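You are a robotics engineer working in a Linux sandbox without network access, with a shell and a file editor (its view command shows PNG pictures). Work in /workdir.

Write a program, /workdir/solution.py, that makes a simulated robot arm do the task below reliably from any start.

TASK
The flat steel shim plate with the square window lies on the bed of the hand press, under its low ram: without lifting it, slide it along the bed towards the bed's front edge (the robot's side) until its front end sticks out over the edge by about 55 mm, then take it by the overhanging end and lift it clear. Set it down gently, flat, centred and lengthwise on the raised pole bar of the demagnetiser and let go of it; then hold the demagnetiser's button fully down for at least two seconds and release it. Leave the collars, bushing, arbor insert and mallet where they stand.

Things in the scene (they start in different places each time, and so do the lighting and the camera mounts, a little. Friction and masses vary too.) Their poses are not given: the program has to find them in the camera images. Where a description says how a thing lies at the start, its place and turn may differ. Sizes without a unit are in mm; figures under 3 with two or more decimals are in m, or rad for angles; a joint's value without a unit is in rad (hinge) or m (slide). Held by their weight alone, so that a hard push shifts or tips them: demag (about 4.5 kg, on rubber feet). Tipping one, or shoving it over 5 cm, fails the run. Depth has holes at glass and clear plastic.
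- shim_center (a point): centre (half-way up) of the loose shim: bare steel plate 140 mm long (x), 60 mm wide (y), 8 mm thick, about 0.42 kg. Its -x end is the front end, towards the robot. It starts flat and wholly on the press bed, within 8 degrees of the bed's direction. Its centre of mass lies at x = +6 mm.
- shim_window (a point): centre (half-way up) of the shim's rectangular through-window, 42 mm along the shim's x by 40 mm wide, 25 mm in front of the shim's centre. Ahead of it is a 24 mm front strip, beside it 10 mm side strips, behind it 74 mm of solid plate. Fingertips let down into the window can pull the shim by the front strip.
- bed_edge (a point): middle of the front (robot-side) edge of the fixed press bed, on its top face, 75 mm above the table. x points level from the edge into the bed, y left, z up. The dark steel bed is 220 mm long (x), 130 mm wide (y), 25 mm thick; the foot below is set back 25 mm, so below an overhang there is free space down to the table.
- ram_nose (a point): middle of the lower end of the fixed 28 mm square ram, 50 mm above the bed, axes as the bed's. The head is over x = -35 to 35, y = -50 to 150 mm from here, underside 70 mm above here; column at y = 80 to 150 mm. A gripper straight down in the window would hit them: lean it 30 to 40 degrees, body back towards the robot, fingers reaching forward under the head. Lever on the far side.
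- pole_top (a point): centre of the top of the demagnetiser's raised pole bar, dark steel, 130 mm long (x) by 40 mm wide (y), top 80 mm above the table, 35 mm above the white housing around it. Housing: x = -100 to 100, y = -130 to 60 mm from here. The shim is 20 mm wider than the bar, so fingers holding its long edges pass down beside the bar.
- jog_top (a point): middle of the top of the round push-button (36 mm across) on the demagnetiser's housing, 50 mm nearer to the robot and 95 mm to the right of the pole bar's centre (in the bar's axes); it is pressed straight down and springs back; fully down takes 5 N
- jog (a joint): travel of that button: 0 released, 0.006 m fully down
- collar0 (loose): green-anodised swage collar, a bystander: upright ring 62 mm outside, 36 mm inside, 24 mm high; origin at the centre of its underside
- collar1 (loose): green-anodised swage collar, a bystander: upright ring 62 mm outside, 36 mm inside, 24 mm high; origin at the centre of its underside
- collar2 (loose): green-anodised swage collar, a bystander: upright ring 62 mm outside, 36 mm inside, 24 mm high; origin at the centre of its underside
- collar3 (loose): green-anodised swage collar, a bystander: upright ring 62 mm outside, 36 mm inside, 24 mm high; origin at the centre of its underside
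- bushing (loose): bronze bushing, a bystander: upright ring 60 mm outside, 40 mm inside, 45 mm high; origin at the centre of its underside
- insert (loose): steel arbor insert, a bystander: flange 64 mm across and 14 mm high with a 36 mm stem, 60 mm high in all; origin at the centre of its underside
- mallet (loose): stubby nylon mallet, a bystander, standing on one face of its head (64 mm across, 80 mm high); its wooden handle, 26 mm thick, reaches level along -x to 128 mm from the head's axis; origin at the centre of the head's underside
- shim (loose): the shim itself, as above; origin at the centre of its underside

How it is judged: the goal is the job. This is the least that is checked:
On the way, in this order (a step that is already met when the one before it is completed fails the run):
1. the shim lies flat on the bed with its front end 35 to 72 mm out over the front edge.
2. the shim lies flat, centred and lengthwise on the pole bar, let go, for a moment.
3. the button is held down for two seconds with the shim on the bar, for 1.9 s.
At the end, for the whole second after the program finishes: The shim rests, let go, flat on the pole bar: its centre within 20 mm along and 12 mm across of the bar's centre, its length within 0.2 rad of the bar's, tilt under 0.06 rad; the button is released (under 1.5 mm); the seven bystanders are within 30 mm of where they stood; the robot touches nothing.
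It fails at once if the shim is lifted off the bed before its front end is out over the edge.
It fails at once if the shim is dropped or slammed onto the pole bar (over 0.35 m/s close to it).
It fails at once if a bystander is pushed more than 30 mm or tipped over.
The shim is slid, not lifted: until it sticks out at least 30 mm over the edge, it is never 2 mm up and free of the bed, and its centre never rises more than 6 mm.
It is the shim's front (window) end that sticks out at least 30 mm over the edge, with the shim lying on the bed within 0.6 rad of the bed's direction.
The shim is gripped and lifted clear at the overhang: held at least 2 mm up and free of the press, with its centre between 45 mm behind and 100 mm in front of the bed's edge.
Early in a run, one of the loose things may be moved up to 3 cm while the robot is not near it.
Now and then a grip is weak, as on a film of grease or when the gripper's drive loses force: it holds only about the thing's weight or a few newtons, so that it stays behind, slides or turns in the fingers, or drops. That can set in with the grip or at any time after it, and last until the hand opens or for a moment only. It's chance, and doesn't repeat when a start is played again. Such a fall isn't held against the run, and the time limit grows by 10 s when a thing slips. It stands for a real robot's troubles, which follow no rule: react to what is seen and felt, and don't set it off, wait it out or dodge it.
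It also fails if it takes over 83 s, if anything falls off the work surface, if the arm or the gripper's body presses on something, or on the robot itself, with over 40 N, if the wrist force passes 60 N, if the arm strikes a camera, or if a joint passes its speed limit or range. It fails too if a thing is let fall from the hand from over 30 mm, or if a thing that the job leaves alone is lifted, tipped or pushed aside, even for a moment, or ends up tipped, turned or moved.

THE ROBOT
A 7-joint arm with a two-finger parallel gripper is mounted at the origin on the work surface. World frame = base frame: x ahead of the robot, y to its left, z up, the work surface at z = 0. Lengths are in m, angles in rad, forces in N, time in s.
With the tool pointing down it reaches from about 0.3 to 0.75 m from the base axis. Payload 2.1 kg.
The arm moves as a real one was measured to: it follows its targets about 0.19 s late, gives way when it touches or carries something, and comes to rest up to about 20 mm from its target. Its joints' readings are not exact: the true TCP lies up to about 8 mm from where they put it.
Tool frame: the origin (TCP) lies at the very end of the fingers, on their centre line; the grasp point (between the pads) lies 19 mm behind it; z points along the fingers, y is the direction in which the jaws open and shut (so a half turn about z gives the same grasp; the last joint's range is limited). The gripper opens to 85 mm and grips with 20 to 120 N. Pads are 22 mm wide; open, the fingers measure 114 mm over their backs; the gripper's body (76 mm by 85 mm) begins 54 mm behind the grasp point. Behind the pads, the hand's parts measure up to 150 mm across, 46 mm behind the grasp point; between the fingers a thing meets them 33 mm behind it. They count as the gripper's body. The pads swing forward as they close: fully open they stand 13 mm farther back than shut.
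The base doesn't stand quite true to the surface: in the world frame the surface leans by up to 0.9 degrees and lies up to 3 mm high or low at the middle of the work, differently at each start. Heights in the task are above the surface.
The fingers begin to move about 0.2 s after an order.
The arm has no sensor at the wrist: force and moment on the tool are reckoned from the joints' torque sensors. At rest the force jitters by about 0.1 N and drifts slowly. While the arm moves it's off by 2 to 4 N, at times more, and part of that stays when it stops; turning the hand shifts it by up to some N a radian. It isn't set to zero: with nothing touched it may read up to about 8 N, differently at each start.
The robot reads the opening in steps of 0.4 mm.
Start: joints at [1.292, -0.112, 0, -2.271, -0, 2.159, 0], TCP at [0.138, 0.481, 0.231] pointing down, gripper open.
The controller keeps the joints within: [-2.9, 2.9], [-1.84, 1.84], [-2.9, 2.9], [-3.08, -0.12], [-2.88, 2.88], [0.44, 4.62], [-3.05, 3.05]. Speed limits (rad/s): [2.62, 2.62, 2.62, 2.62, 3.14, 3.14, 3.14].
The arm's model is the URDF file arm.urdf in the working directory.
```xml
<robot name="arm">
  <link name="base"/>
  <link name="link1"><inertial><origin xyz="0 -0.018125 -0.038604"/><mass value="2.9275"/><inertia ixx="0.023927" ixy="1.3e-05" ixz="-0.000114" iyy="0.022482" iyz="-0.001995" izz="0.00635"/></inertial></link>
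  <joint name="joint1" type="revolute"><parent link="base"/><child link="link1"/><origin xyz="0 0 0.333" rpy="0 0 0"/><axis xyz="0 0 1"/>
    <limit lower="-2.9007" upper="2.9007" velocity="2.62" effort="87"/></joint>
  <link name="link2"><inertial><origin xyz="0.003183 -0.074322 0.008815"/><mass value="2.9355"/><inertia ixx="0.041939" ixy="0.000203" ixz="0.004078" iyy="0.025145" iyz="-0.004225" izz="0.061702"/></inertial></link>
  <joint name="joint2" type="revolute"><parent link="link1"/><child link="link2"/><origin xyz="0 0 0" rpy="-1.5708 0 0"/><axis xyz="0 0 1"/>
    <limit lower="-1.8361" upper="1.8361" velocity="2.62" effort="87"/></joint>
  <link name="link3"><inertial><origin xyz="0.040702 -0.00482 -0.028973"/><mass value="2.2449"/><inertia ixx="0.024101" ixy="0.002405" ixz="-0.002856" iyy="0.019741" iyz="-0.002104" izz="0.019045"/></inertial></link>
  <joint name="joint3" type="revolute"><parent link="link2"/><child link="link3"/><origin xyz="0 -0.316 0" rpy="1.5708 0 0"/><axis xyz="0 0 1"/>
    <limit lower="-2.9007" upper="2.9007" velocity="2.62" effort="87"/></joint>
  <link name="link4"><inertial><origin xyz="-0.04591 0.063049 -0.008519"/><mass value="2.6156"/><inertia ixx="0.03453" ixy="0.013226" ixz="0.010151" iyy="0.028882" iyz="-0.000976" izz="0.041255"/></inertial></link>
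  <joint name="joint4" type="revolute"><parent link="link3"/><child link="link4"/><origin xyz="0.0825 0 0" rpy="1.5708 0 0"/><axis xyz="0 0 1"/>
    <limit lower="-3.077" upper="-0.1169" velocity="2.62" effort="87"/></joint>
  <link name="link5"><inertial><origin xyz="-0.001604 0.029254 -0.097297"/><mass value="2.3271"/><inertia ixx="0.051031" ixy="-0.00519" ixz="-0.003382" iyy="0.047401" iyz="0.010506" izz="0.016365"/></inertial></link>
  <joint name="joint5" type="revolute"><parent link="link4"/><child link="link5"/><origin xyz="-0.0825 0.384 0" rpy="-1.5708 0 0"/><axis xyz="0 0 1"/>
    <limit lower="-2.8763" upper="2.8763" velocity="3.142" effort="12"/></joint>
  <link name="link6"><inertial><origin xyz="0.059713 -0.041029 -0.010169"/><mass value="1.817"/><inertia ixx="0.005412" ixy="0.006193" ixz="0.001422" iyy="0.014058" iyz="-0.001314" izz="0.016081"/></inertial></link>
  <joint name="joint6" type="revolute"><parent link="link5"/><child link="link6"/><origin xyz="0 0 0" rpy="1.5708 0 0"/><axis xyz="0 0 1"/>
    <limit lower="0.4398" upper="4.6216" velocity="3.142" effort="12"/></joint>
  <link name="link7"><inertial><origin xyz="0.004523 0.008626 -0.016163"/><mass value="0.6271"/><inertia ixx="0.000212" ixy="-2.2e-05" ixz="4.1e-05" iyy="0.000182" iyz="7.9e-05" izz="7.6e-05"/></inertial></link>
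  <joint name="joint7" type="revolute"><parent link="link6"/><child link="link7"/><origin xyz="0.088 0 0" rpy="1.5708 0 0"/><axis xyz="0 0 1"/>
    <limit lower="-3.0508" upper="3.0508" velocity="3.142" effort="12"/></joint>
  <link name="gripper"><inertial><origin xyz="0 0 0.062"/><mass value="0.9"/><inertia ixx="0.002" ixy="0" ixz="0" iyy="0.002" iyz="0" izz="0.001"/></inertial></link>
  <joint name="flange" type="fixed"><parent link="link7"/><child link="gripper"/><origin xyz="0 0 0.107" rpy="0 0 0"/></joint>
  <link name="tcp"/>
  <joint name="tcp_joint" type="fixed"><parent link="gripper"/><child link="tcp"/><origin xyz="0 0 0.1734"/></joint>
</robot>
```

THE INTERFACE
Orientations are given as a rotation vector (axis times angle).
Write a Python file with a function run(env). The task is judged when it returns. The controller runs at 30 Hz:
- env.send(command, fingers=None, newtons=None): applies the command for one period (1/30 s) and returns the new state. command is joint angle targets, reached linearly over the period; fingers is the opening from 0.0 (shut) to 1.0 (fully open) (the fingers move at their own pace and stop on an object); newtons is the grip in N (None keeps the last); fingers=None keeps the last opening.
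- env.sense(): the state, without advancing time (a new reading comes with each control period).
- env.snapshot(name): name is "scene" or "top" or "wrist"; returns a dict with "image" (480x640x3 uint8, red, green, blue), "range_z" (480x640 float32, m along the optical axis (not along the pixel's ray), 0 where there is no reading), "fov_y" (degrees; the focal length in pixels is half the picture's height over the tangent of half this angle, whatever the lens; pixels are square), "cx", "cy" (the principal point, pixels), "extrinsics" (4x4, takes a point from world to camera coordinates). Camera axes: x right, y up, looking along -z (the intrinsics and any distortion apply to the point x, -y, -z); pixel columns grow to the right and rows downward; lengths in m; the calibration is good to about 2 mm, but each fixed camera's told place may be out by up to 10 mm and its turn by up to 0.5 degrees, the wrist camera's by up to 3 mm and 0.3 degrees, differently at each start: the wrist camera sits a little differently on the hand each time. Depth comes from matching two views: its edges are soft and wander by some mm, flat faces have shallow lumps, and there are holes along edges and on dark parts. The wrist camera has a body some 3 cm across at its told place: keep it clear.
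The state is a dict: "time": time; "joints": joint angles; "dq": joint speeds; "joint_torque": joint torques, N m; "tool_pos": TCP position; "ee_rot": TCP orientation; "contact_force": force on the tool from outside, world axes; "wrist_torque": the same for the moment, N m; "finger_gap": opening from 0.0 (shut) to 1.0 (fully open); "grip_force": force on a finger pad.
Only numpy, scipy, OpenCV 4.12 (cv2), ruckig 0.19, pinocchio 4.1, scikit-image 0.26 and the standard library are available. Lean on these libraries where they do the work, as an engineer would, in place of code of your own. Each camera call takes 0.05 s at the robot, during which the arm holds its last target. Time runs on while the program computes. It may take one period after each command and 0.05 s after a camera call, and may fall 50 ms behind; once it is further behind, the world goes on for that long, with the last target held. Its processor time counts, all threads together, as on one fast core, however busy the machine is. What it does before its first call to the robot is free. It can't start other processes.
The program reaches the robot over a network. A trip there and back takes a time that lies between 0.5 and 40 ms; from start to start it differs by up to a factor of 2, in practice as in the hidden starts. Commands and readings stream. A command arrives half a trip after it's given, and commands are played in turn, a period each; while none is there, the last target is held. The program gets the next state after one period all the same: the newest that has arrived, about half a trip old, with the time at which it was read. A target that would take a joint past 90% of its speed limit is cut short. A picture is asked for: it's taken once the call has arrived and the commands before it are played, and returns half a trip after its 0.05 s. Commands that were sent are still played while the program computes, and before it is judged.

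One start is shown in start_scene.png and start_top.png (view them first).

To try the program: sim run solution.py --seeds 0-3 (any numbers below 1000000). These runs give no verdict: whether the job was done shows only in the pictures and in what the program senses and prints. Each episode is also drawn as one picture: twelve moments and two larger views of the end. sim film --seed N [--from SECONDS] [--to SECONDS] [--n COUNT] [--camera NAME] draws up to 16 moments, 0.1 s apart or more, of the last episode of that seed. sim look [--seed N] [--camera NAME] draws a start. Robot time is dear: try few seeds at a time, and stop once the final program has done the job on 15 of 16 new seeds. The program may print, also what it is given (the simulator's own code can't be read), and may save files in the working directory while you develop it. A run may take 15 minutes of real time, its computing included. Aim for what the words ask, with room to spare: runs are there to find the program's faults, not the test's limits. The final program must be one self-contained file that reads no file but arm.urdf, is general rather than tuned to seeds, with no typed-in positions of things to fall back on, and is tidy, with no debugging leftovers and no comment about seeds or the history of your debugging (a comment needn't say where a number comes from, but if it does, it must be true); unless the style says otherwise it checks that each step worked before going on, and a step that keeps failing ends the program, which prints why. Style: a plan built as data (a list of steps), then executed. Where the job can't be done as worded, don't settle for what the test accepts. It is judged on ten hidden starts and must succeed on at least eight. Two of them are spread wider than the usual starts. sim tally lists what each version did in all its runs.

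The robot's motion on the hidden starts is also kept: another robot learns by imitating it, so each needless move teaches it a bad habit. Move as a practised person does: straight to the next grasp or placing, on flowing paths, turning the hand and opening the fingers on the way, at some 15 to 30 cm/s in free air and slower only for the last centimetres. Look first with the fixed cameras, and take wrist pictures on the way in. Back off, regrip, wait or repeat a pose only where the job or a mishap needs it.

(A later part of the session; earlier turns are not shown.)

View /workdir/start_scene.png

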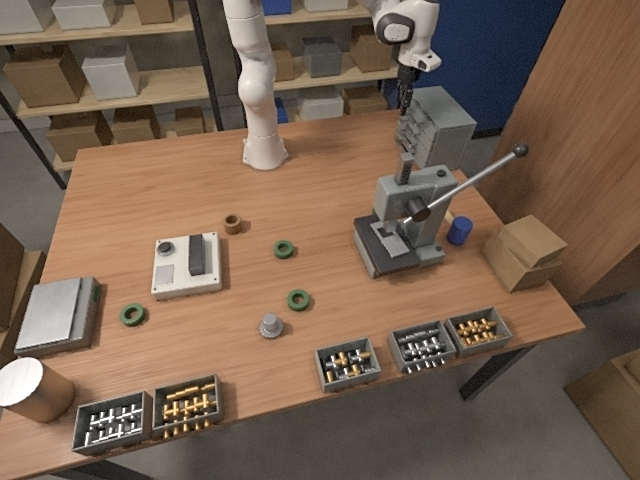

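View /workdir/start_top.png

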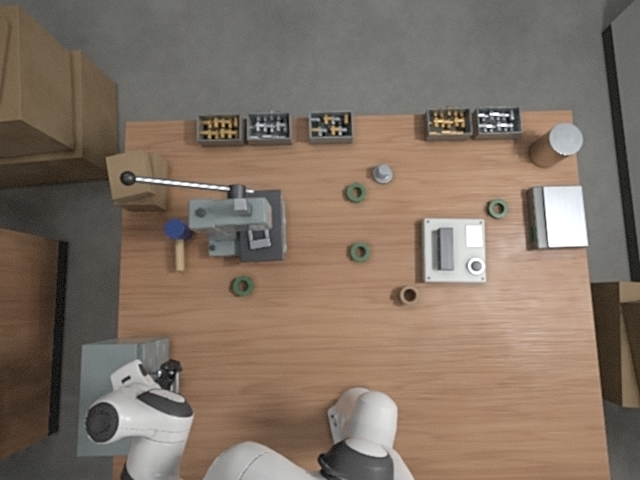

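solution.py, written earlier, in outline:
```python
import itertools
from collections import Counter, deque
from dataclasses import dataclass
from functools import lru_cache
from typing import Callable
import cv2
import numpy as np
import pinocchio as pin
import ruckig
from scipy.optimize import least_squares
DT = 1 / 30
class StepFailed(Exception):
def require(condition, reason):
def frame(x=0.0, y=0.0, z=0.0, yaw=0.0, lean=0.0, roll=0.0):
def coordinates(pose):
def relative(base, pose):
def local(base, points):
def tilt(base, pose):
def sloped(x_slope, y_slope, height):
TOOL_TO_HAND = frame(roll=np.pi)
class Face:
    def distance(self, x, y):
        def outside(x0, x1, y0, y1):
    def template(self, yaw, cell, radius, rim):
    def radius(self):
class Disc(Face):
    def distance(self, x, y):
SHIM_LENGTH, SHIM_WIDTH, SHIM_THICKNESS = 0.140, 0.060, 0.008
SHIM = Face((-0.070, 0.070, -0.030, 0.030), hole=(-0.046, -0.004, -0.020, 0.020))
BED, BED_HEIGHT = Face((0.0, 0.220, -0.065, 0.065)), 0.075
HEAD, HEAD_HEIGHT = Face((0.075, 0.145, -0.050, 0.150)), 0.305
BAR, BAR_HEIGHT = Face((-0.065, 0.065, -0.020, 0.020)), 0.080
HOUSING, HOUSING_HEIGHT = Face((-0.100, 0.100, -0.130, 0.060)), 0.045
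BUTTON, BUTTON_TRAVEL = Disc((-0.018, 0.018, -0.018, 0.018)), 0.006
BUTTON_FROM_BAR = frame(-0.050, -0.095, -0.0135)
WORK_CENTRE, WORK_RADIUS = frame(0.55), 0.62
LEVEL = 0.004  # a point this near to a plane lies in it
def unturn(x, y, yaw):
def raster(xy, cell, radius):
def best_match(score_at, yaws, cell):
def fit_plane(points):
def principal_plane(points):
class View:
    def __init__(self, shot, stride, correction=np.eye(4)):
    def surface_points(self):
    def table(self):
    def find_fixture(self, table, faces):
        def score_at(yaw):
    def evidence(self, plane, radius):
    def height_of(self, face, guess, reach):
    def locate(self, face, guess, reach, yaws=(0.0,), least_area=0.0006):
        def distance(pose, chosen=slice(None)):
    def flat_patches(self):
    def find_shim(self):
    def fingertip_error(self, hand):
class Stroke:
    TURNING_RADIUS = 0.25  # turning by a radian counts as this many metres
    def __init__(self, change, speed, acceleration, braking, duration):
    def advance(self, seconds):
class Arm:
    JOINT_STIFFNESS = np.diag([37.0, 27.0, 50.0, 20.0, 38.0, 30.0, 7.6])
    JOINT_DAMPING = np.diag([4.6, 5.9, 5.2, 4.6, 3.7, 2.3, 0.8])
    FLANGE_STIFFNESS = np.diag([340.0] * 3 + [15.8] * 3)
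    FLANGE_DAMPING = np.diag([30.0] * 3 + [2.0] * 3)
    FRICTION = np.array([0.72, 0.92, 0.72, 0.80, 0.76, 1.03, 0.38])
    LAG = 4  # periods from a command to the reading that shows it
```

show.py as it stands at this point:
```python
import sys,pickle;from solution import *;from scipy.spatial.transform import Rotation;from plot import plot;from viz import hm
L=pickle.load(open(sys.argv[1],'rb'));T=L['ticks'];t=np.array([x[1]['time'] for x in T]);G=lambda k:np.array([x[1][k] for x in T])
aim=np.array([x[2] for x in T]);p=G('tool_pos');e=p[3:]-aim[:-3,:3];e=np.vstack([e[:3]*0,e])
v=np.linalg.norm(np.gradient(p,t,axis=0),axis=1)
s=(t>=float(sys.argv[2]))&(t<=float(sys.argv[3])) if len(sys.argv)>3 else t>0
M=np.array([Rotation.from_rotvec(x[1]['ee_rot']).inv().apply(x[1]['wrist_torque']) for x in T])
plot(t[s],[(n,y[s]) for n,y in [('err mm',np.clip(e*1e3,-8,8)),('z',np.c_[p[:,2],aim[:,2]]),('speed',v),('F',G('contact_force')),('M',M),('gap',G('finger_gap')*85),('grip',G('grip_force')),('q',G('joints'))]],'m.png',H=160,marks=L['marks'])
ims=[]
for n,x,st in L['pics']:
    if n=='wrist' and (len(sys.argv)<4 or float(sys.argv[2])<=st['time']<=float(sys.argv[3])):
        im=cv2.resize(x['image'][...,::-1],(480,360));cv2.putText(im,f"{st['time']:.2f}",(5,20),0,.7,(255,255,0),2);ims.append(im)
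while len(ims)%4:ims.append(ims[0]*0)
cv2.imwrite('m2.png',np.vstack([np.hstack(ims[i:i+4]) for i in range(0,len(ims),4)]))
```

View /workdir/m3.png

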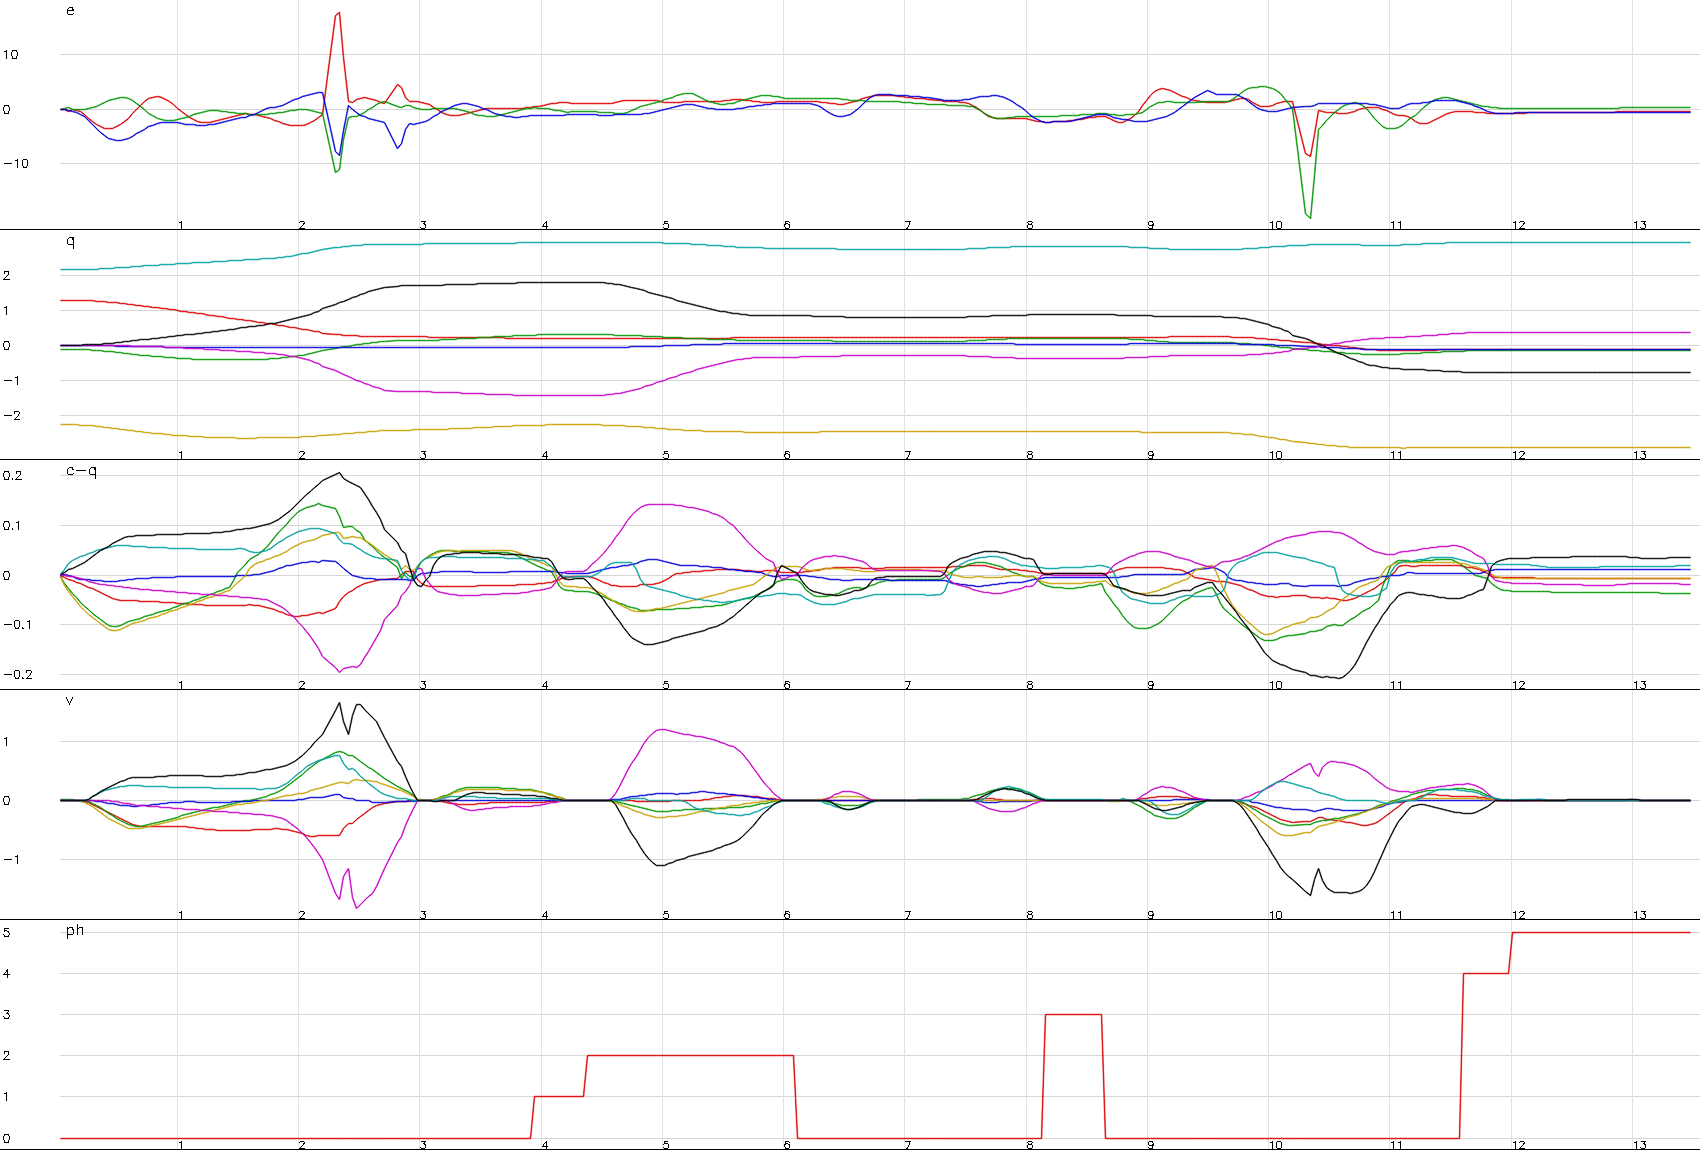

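```bash
cd /workdir; python show.py data/r21199_9995.pkl 0 21; cat > know.py <<'E'
import sys,pickle;from solution import *
L=pickle.load(open(sys.argv[1],'rb'))
C = lambda x: None if x is None else (coordinates(x) * [1e3, 1e3, 1e3, 57.3, 57.3, 57.3]).round(1).tolist()
for n,t,k in L['know']:print(f'{t:.2f}',n,{a:C(k[a]) for a in sys.argv[2:]})
E
python know.py data/r21199_9995.pkl bar held shim
```

View /workdir/m.png

View /workdir/m2.png

```text
0.00 survey {'bar': [658.9, -197.9, 75.7, 0.0, -0.7, -0.1], 'held': None, 'shim': None}
2.35 reach_press {'bar': [675.6, -198.3, 83.1, 0.0, -0.7, -0.1], 'held': None, 'shim': [640.9, 263.8, 87.7, -12.2, 0.3, -0.3]}
4.47 hook_window {'bar': [675.6, -198.3, 83.1, 0.0, -0.7, -0.1], 'held': None, 'shim': [637.6, 264.6, 85.5, -11.8, 0.0, -0.2]}
7.00 slide_out {'bar': [675.6, -198.3, 83.1, 0.0, -0.7, -0.1], 'held': None, 'shim': [537.6, 280.8, 86.3, -7.3, 0.4, -0.5]}
8.28 grip_shim {'bar': [675.6, -198.3, 83.1, 0.0, -0.7, -0.1], 'held': [33.9, -0.3, 14.0, -0.0, -12.0, -0.1], 'shim': [537.6, 280.8, 86.3, -7.3, 0.4, -0.5]}
8.95 lift {'bar': [675.6, -198.3, 83.1, 0.0, -0.7, -0.1], 'held': [33.3, 0.1, 12.8, 0.2, -12.7, 0.1], 'shim': [537.6, 280.8, 86.3, -7.3, 0.4, -0.5]}
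11.22 carry {'bar': [689.9, -211.7, 85.1, -1.3, -0.1, -0.9], 'held': [33.1, -0.0, 12.8, -0.4, -12.8, 0.1], 'shim': [537.6, 280.8, 86.3, -7.3, 0.4, -0.5]}
11.79 set_down {'bar': [689.9, -211.7, 85.1, -1.3, -0.1, -0.9], 'held': [33.1, -0.0, 12.8, -0.4, -12.8, 0.1], 'shim': [537.6, 280.8, 86.3, -7.3, 0.4, -0.5]}
12.86 put_down {'bar': [689.9, -211.7, 85.1, -1.3, -0.1, -0.9], 'held': [33.1, -0.0, 12.8, -0.4, -12.8, 0.1], 'shim': [537.6, 280.8, 86.3, -7.3, 0.4, -0.5]}
13.29 free_hand {'bar': [689.9, -211.7, 85.1, -1.3, -0.1, -0.9], 'held': None, 'shim': [537.6, 280.8, 86.3, -7.3, 0.4, -0.5]}
13.29 search {'bar': [686.9, -206.6, 83.4, -2.2, -0.4, -1.0], 'held': None, 'shim': [691.0, -211.9, 91.6, -1.0, -0.2, -1.1]}
13.29 choose_way_on {'bar': [686.9, -206.6, 83.4, -2.2, -0.4, -1.0], 'held': None, 'shim': [691.0, -211.9, 91.6, -1.0, -0.2, -1.1]}
14.55 rise_over_shim {'bar': [686.9, -206.6, 83.4, -2.2, -0.4, -1.0], 'held': None, 'shim': [691.0, -211.9, 91.6, -1.0, -0.2, -1.1]}
15.88 reach_button {'bar': [686.9, -206.6, 83.4, -2.2, -0.4, -1.0], 'held': None, 'shim': [691.0, -211.9, 91.6, -1.0, -0.2, -1.1]}
19.32 hold_button {'bar': [686.9, -206.6, 83.4, -2.2, -0.4, -1.0], 'held': None, 'shim': [691.0, -211.9, 91.6, -1.0, -0.2, -1.1]}
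20.38 release_button {'bar': [686.9, -206.6, 83.4, -2.2, -0.4, -1.0], 'held': None, 'shim': [691.0, -211.9, 91.6, -1.0, -0.2, -1.1]}
```

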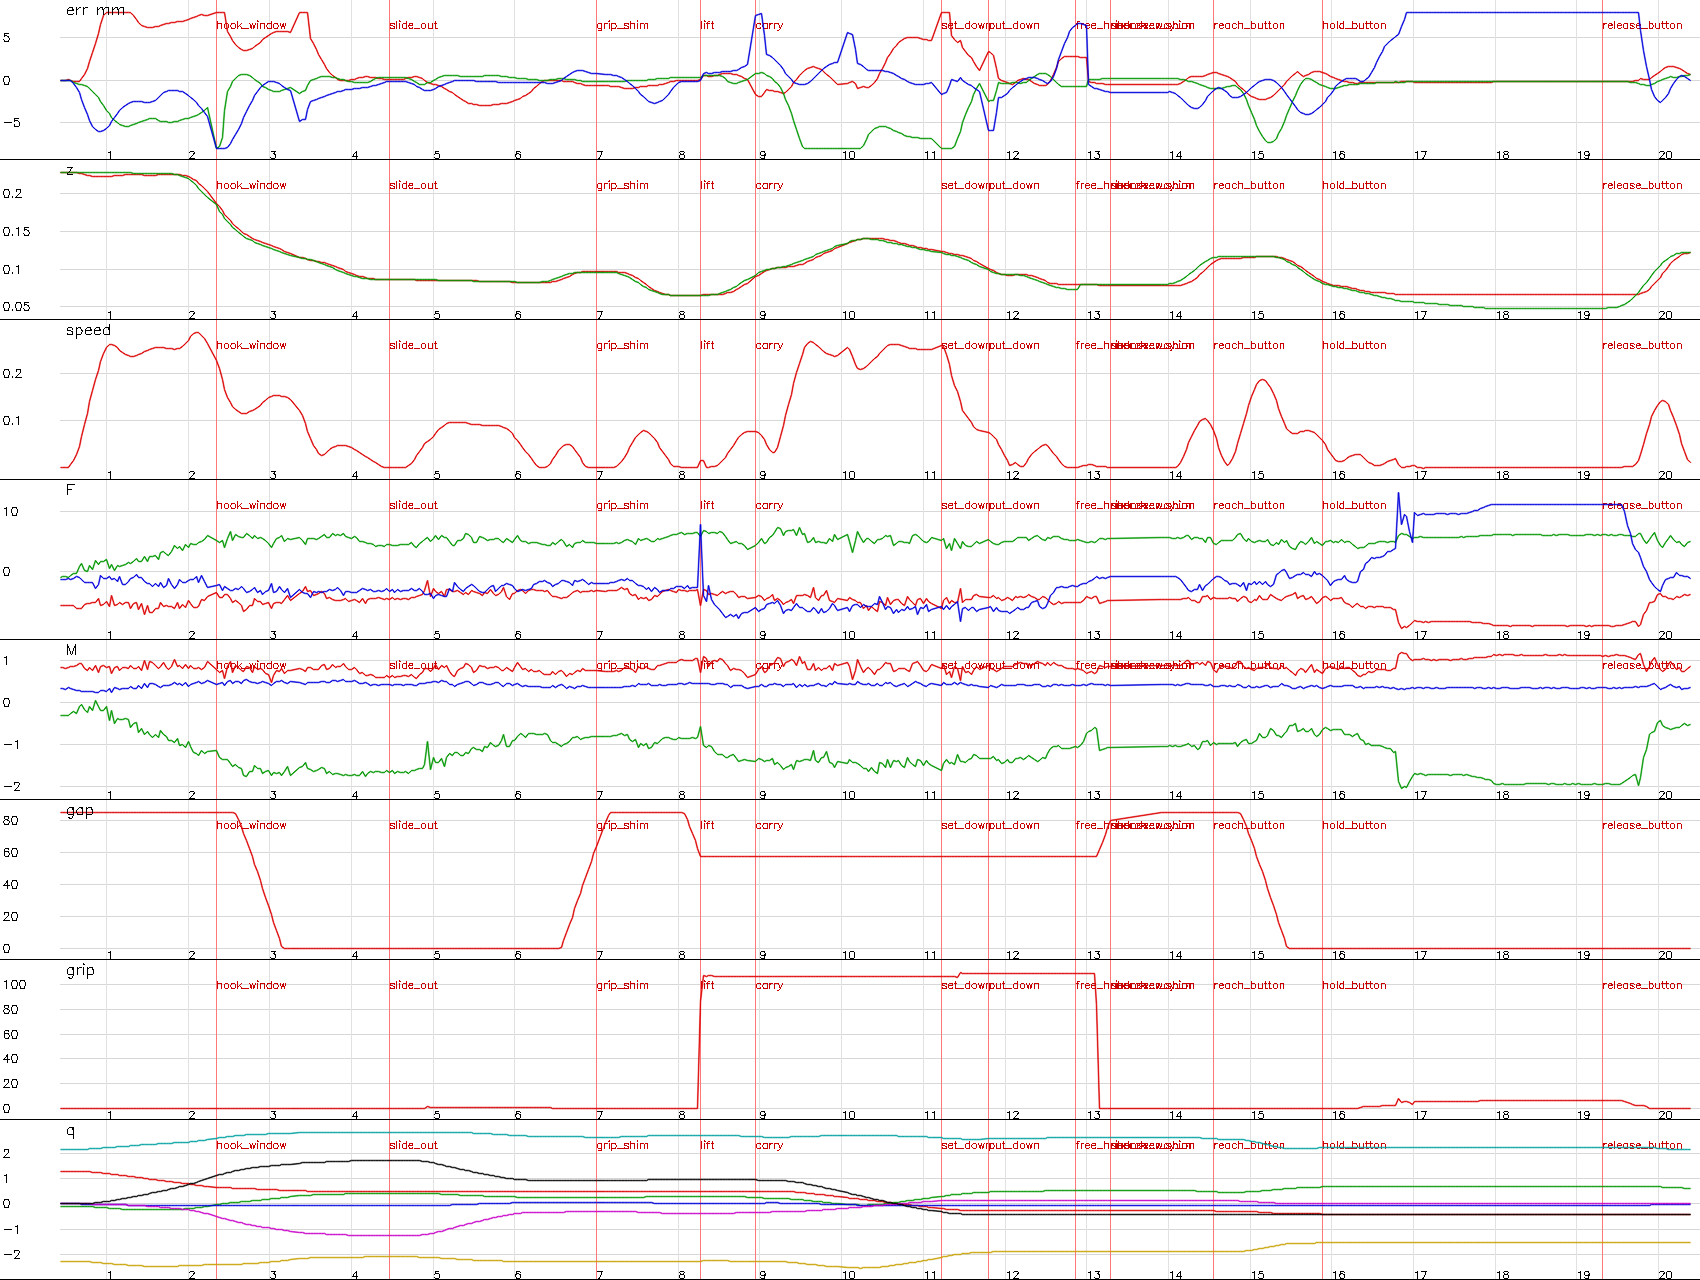

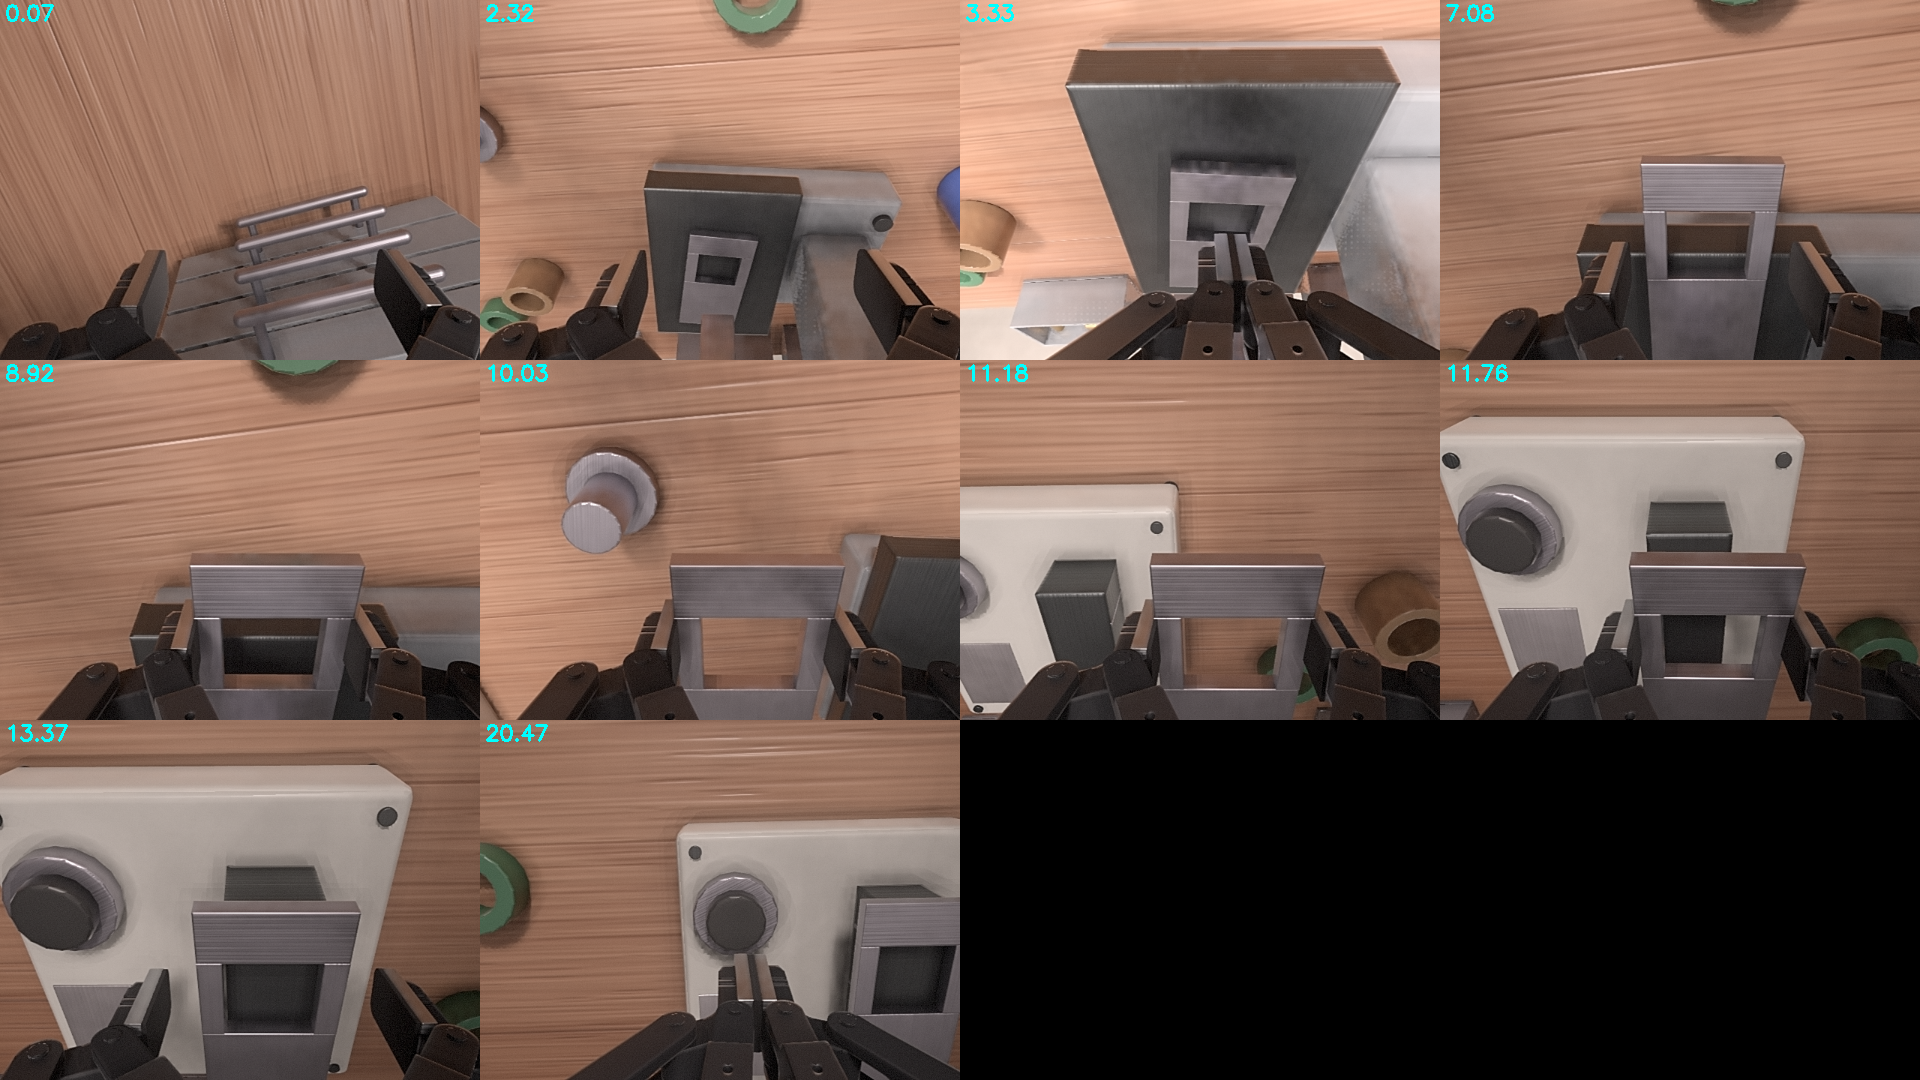

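```bash
cd /workdir; sed -i 's/e=p\[3:\]-aim\[:-3,:3\];e=np.vstack(\[e\[:3\]\*0,e\])/e=p[2:]-aim[:-2,:3];e=np.vstack([e[:2]*0,e])/' show.py
cat solution.py src/z_dev.py > exp2.py; cat >> exp2.py <<'E'
def probe(job):
    arm=job.arm;job.arm.env.job=job
    arm.head_for(over_bar(job,.02));arm.run();arm.wait(.3)
    def rep(s):
        job.look();hand=job.hand_in_view();sh=job.view.find_shim()
        print(s,round(arm.gap*1e3,1),round(arm.state['grip_force'],1),(arm.force-f0).round(1),None if sh is None else (coordinates(relative(hand,sh))*[1e3,1e3,1e3,57.3,57.3,57.3]).round(1))
    f0=arm.steady_force();rep('start')
    # turn the far end down on to the bar to find the twisting strength
    base=over_bar(job,.012)
    for a in (8,14,20,26):
        arm.head_for(base@frame(lean=-np.radians(a))@frame(z=-.0004*a),.04,.2);arm.run();arm.wait(.3);rep(f'push{a}')
    arm.head_for(frame(z=.02)@base,.05,.2);arm.run();arm.wait(.2);rep('up')
    for g in (57,58,58.5,59,59.4,59.8,60.2):
        arm.opening=g/1e3;arm.wait(.4);rep(f'open{g}')
PLAN=PLAN[:7]+[Step('probe',probe)]
E
sim run exp2.py --seeds 5
```

```text
seed 5: ran (31.1 s, 6.26 s of it while the program computed)
  peaks (forces smoothed over 0.04 s; joint_speed as a share of its limit): {'wrist_N': 16.55, 'joint_speed': 0.48}
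  printed:
      bed [528.6, 180.1, 75.4, -3.7, 0.2, 0.9] shim [100.2, -3.0, 8.0, -6.9] tip [65.2  1.3  1.8] twist 0.0
      overhang 56.0 [14.0, 3.2, 8.0, -1.3]
    start 57.2 107.1 [ 0.1  0.6 -0.3] [ 32.7   0.   13.5  -0.3 -12.6   0.1]
    push8 57.2 107.0 [ 0.5 -1.   1.2] [ 32.9   0.3  13.9   0.1 -11.8   0.1]
    push14 57.2 107.3 [ 0.2 -0.3  8.5] [33.  -0.  15.3 -0.7 -9.4 -0. ]
    push20 57.2 107.8 [ 1.5 -0.4 16.8] [33.1 -0.  17.1 -0.4 -6.3  0. ]
    push26 57.2 108.8 [ 3.  -2.4 20. ] [33.7  0.3 23.3 -0.2  3.9 -0.1]
    up 57.2 107.0 [-1.2  0.6  0.8] [34.1  0.1 20.1 -0.4 -1.5 -0.1]
    open57 57.2 107.0 [-1.3 -0.2  0. ] [34.1  0.1 20.  -0.3 -1.5 -0. ]
    open58 58.3 65.0 [-1.5 -0.9 -0.3] [34.1  0.  20.4 -0.5 -1.5 -0. ]
    open58.5 58.7 46.1 [-1.  -1.  -0.4] [34.2 -0.1 20.6 -0.5 -1.5 -0.1]
    open59 59.1 27.1 [-1.1 -0.5 -0. ] [34.2  0.1 20.7 -0.3 -1.6 -0. ]
    open59.4 59.5 11.9 [-1.3  0.2  0.2] [34.1  0.1 19.8 -0.4 -3.1 -0.1]
    open59.8 59.9 0.0 [-1.1 -0.1  5.2] [ 21.    0.4 -20.8   0.4 -13.3   0.1]
    open60.2 60.3 0.0 [-1.1  0.4  5.5] [ 21.    0.3 -21.3   0.3 -13.4   0.1]
    Done after 29.3 s.
    data/r21288_12098.pkl
seed 5 drawn, picture: /workdir/pics/film_16_5.png
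1 run
```

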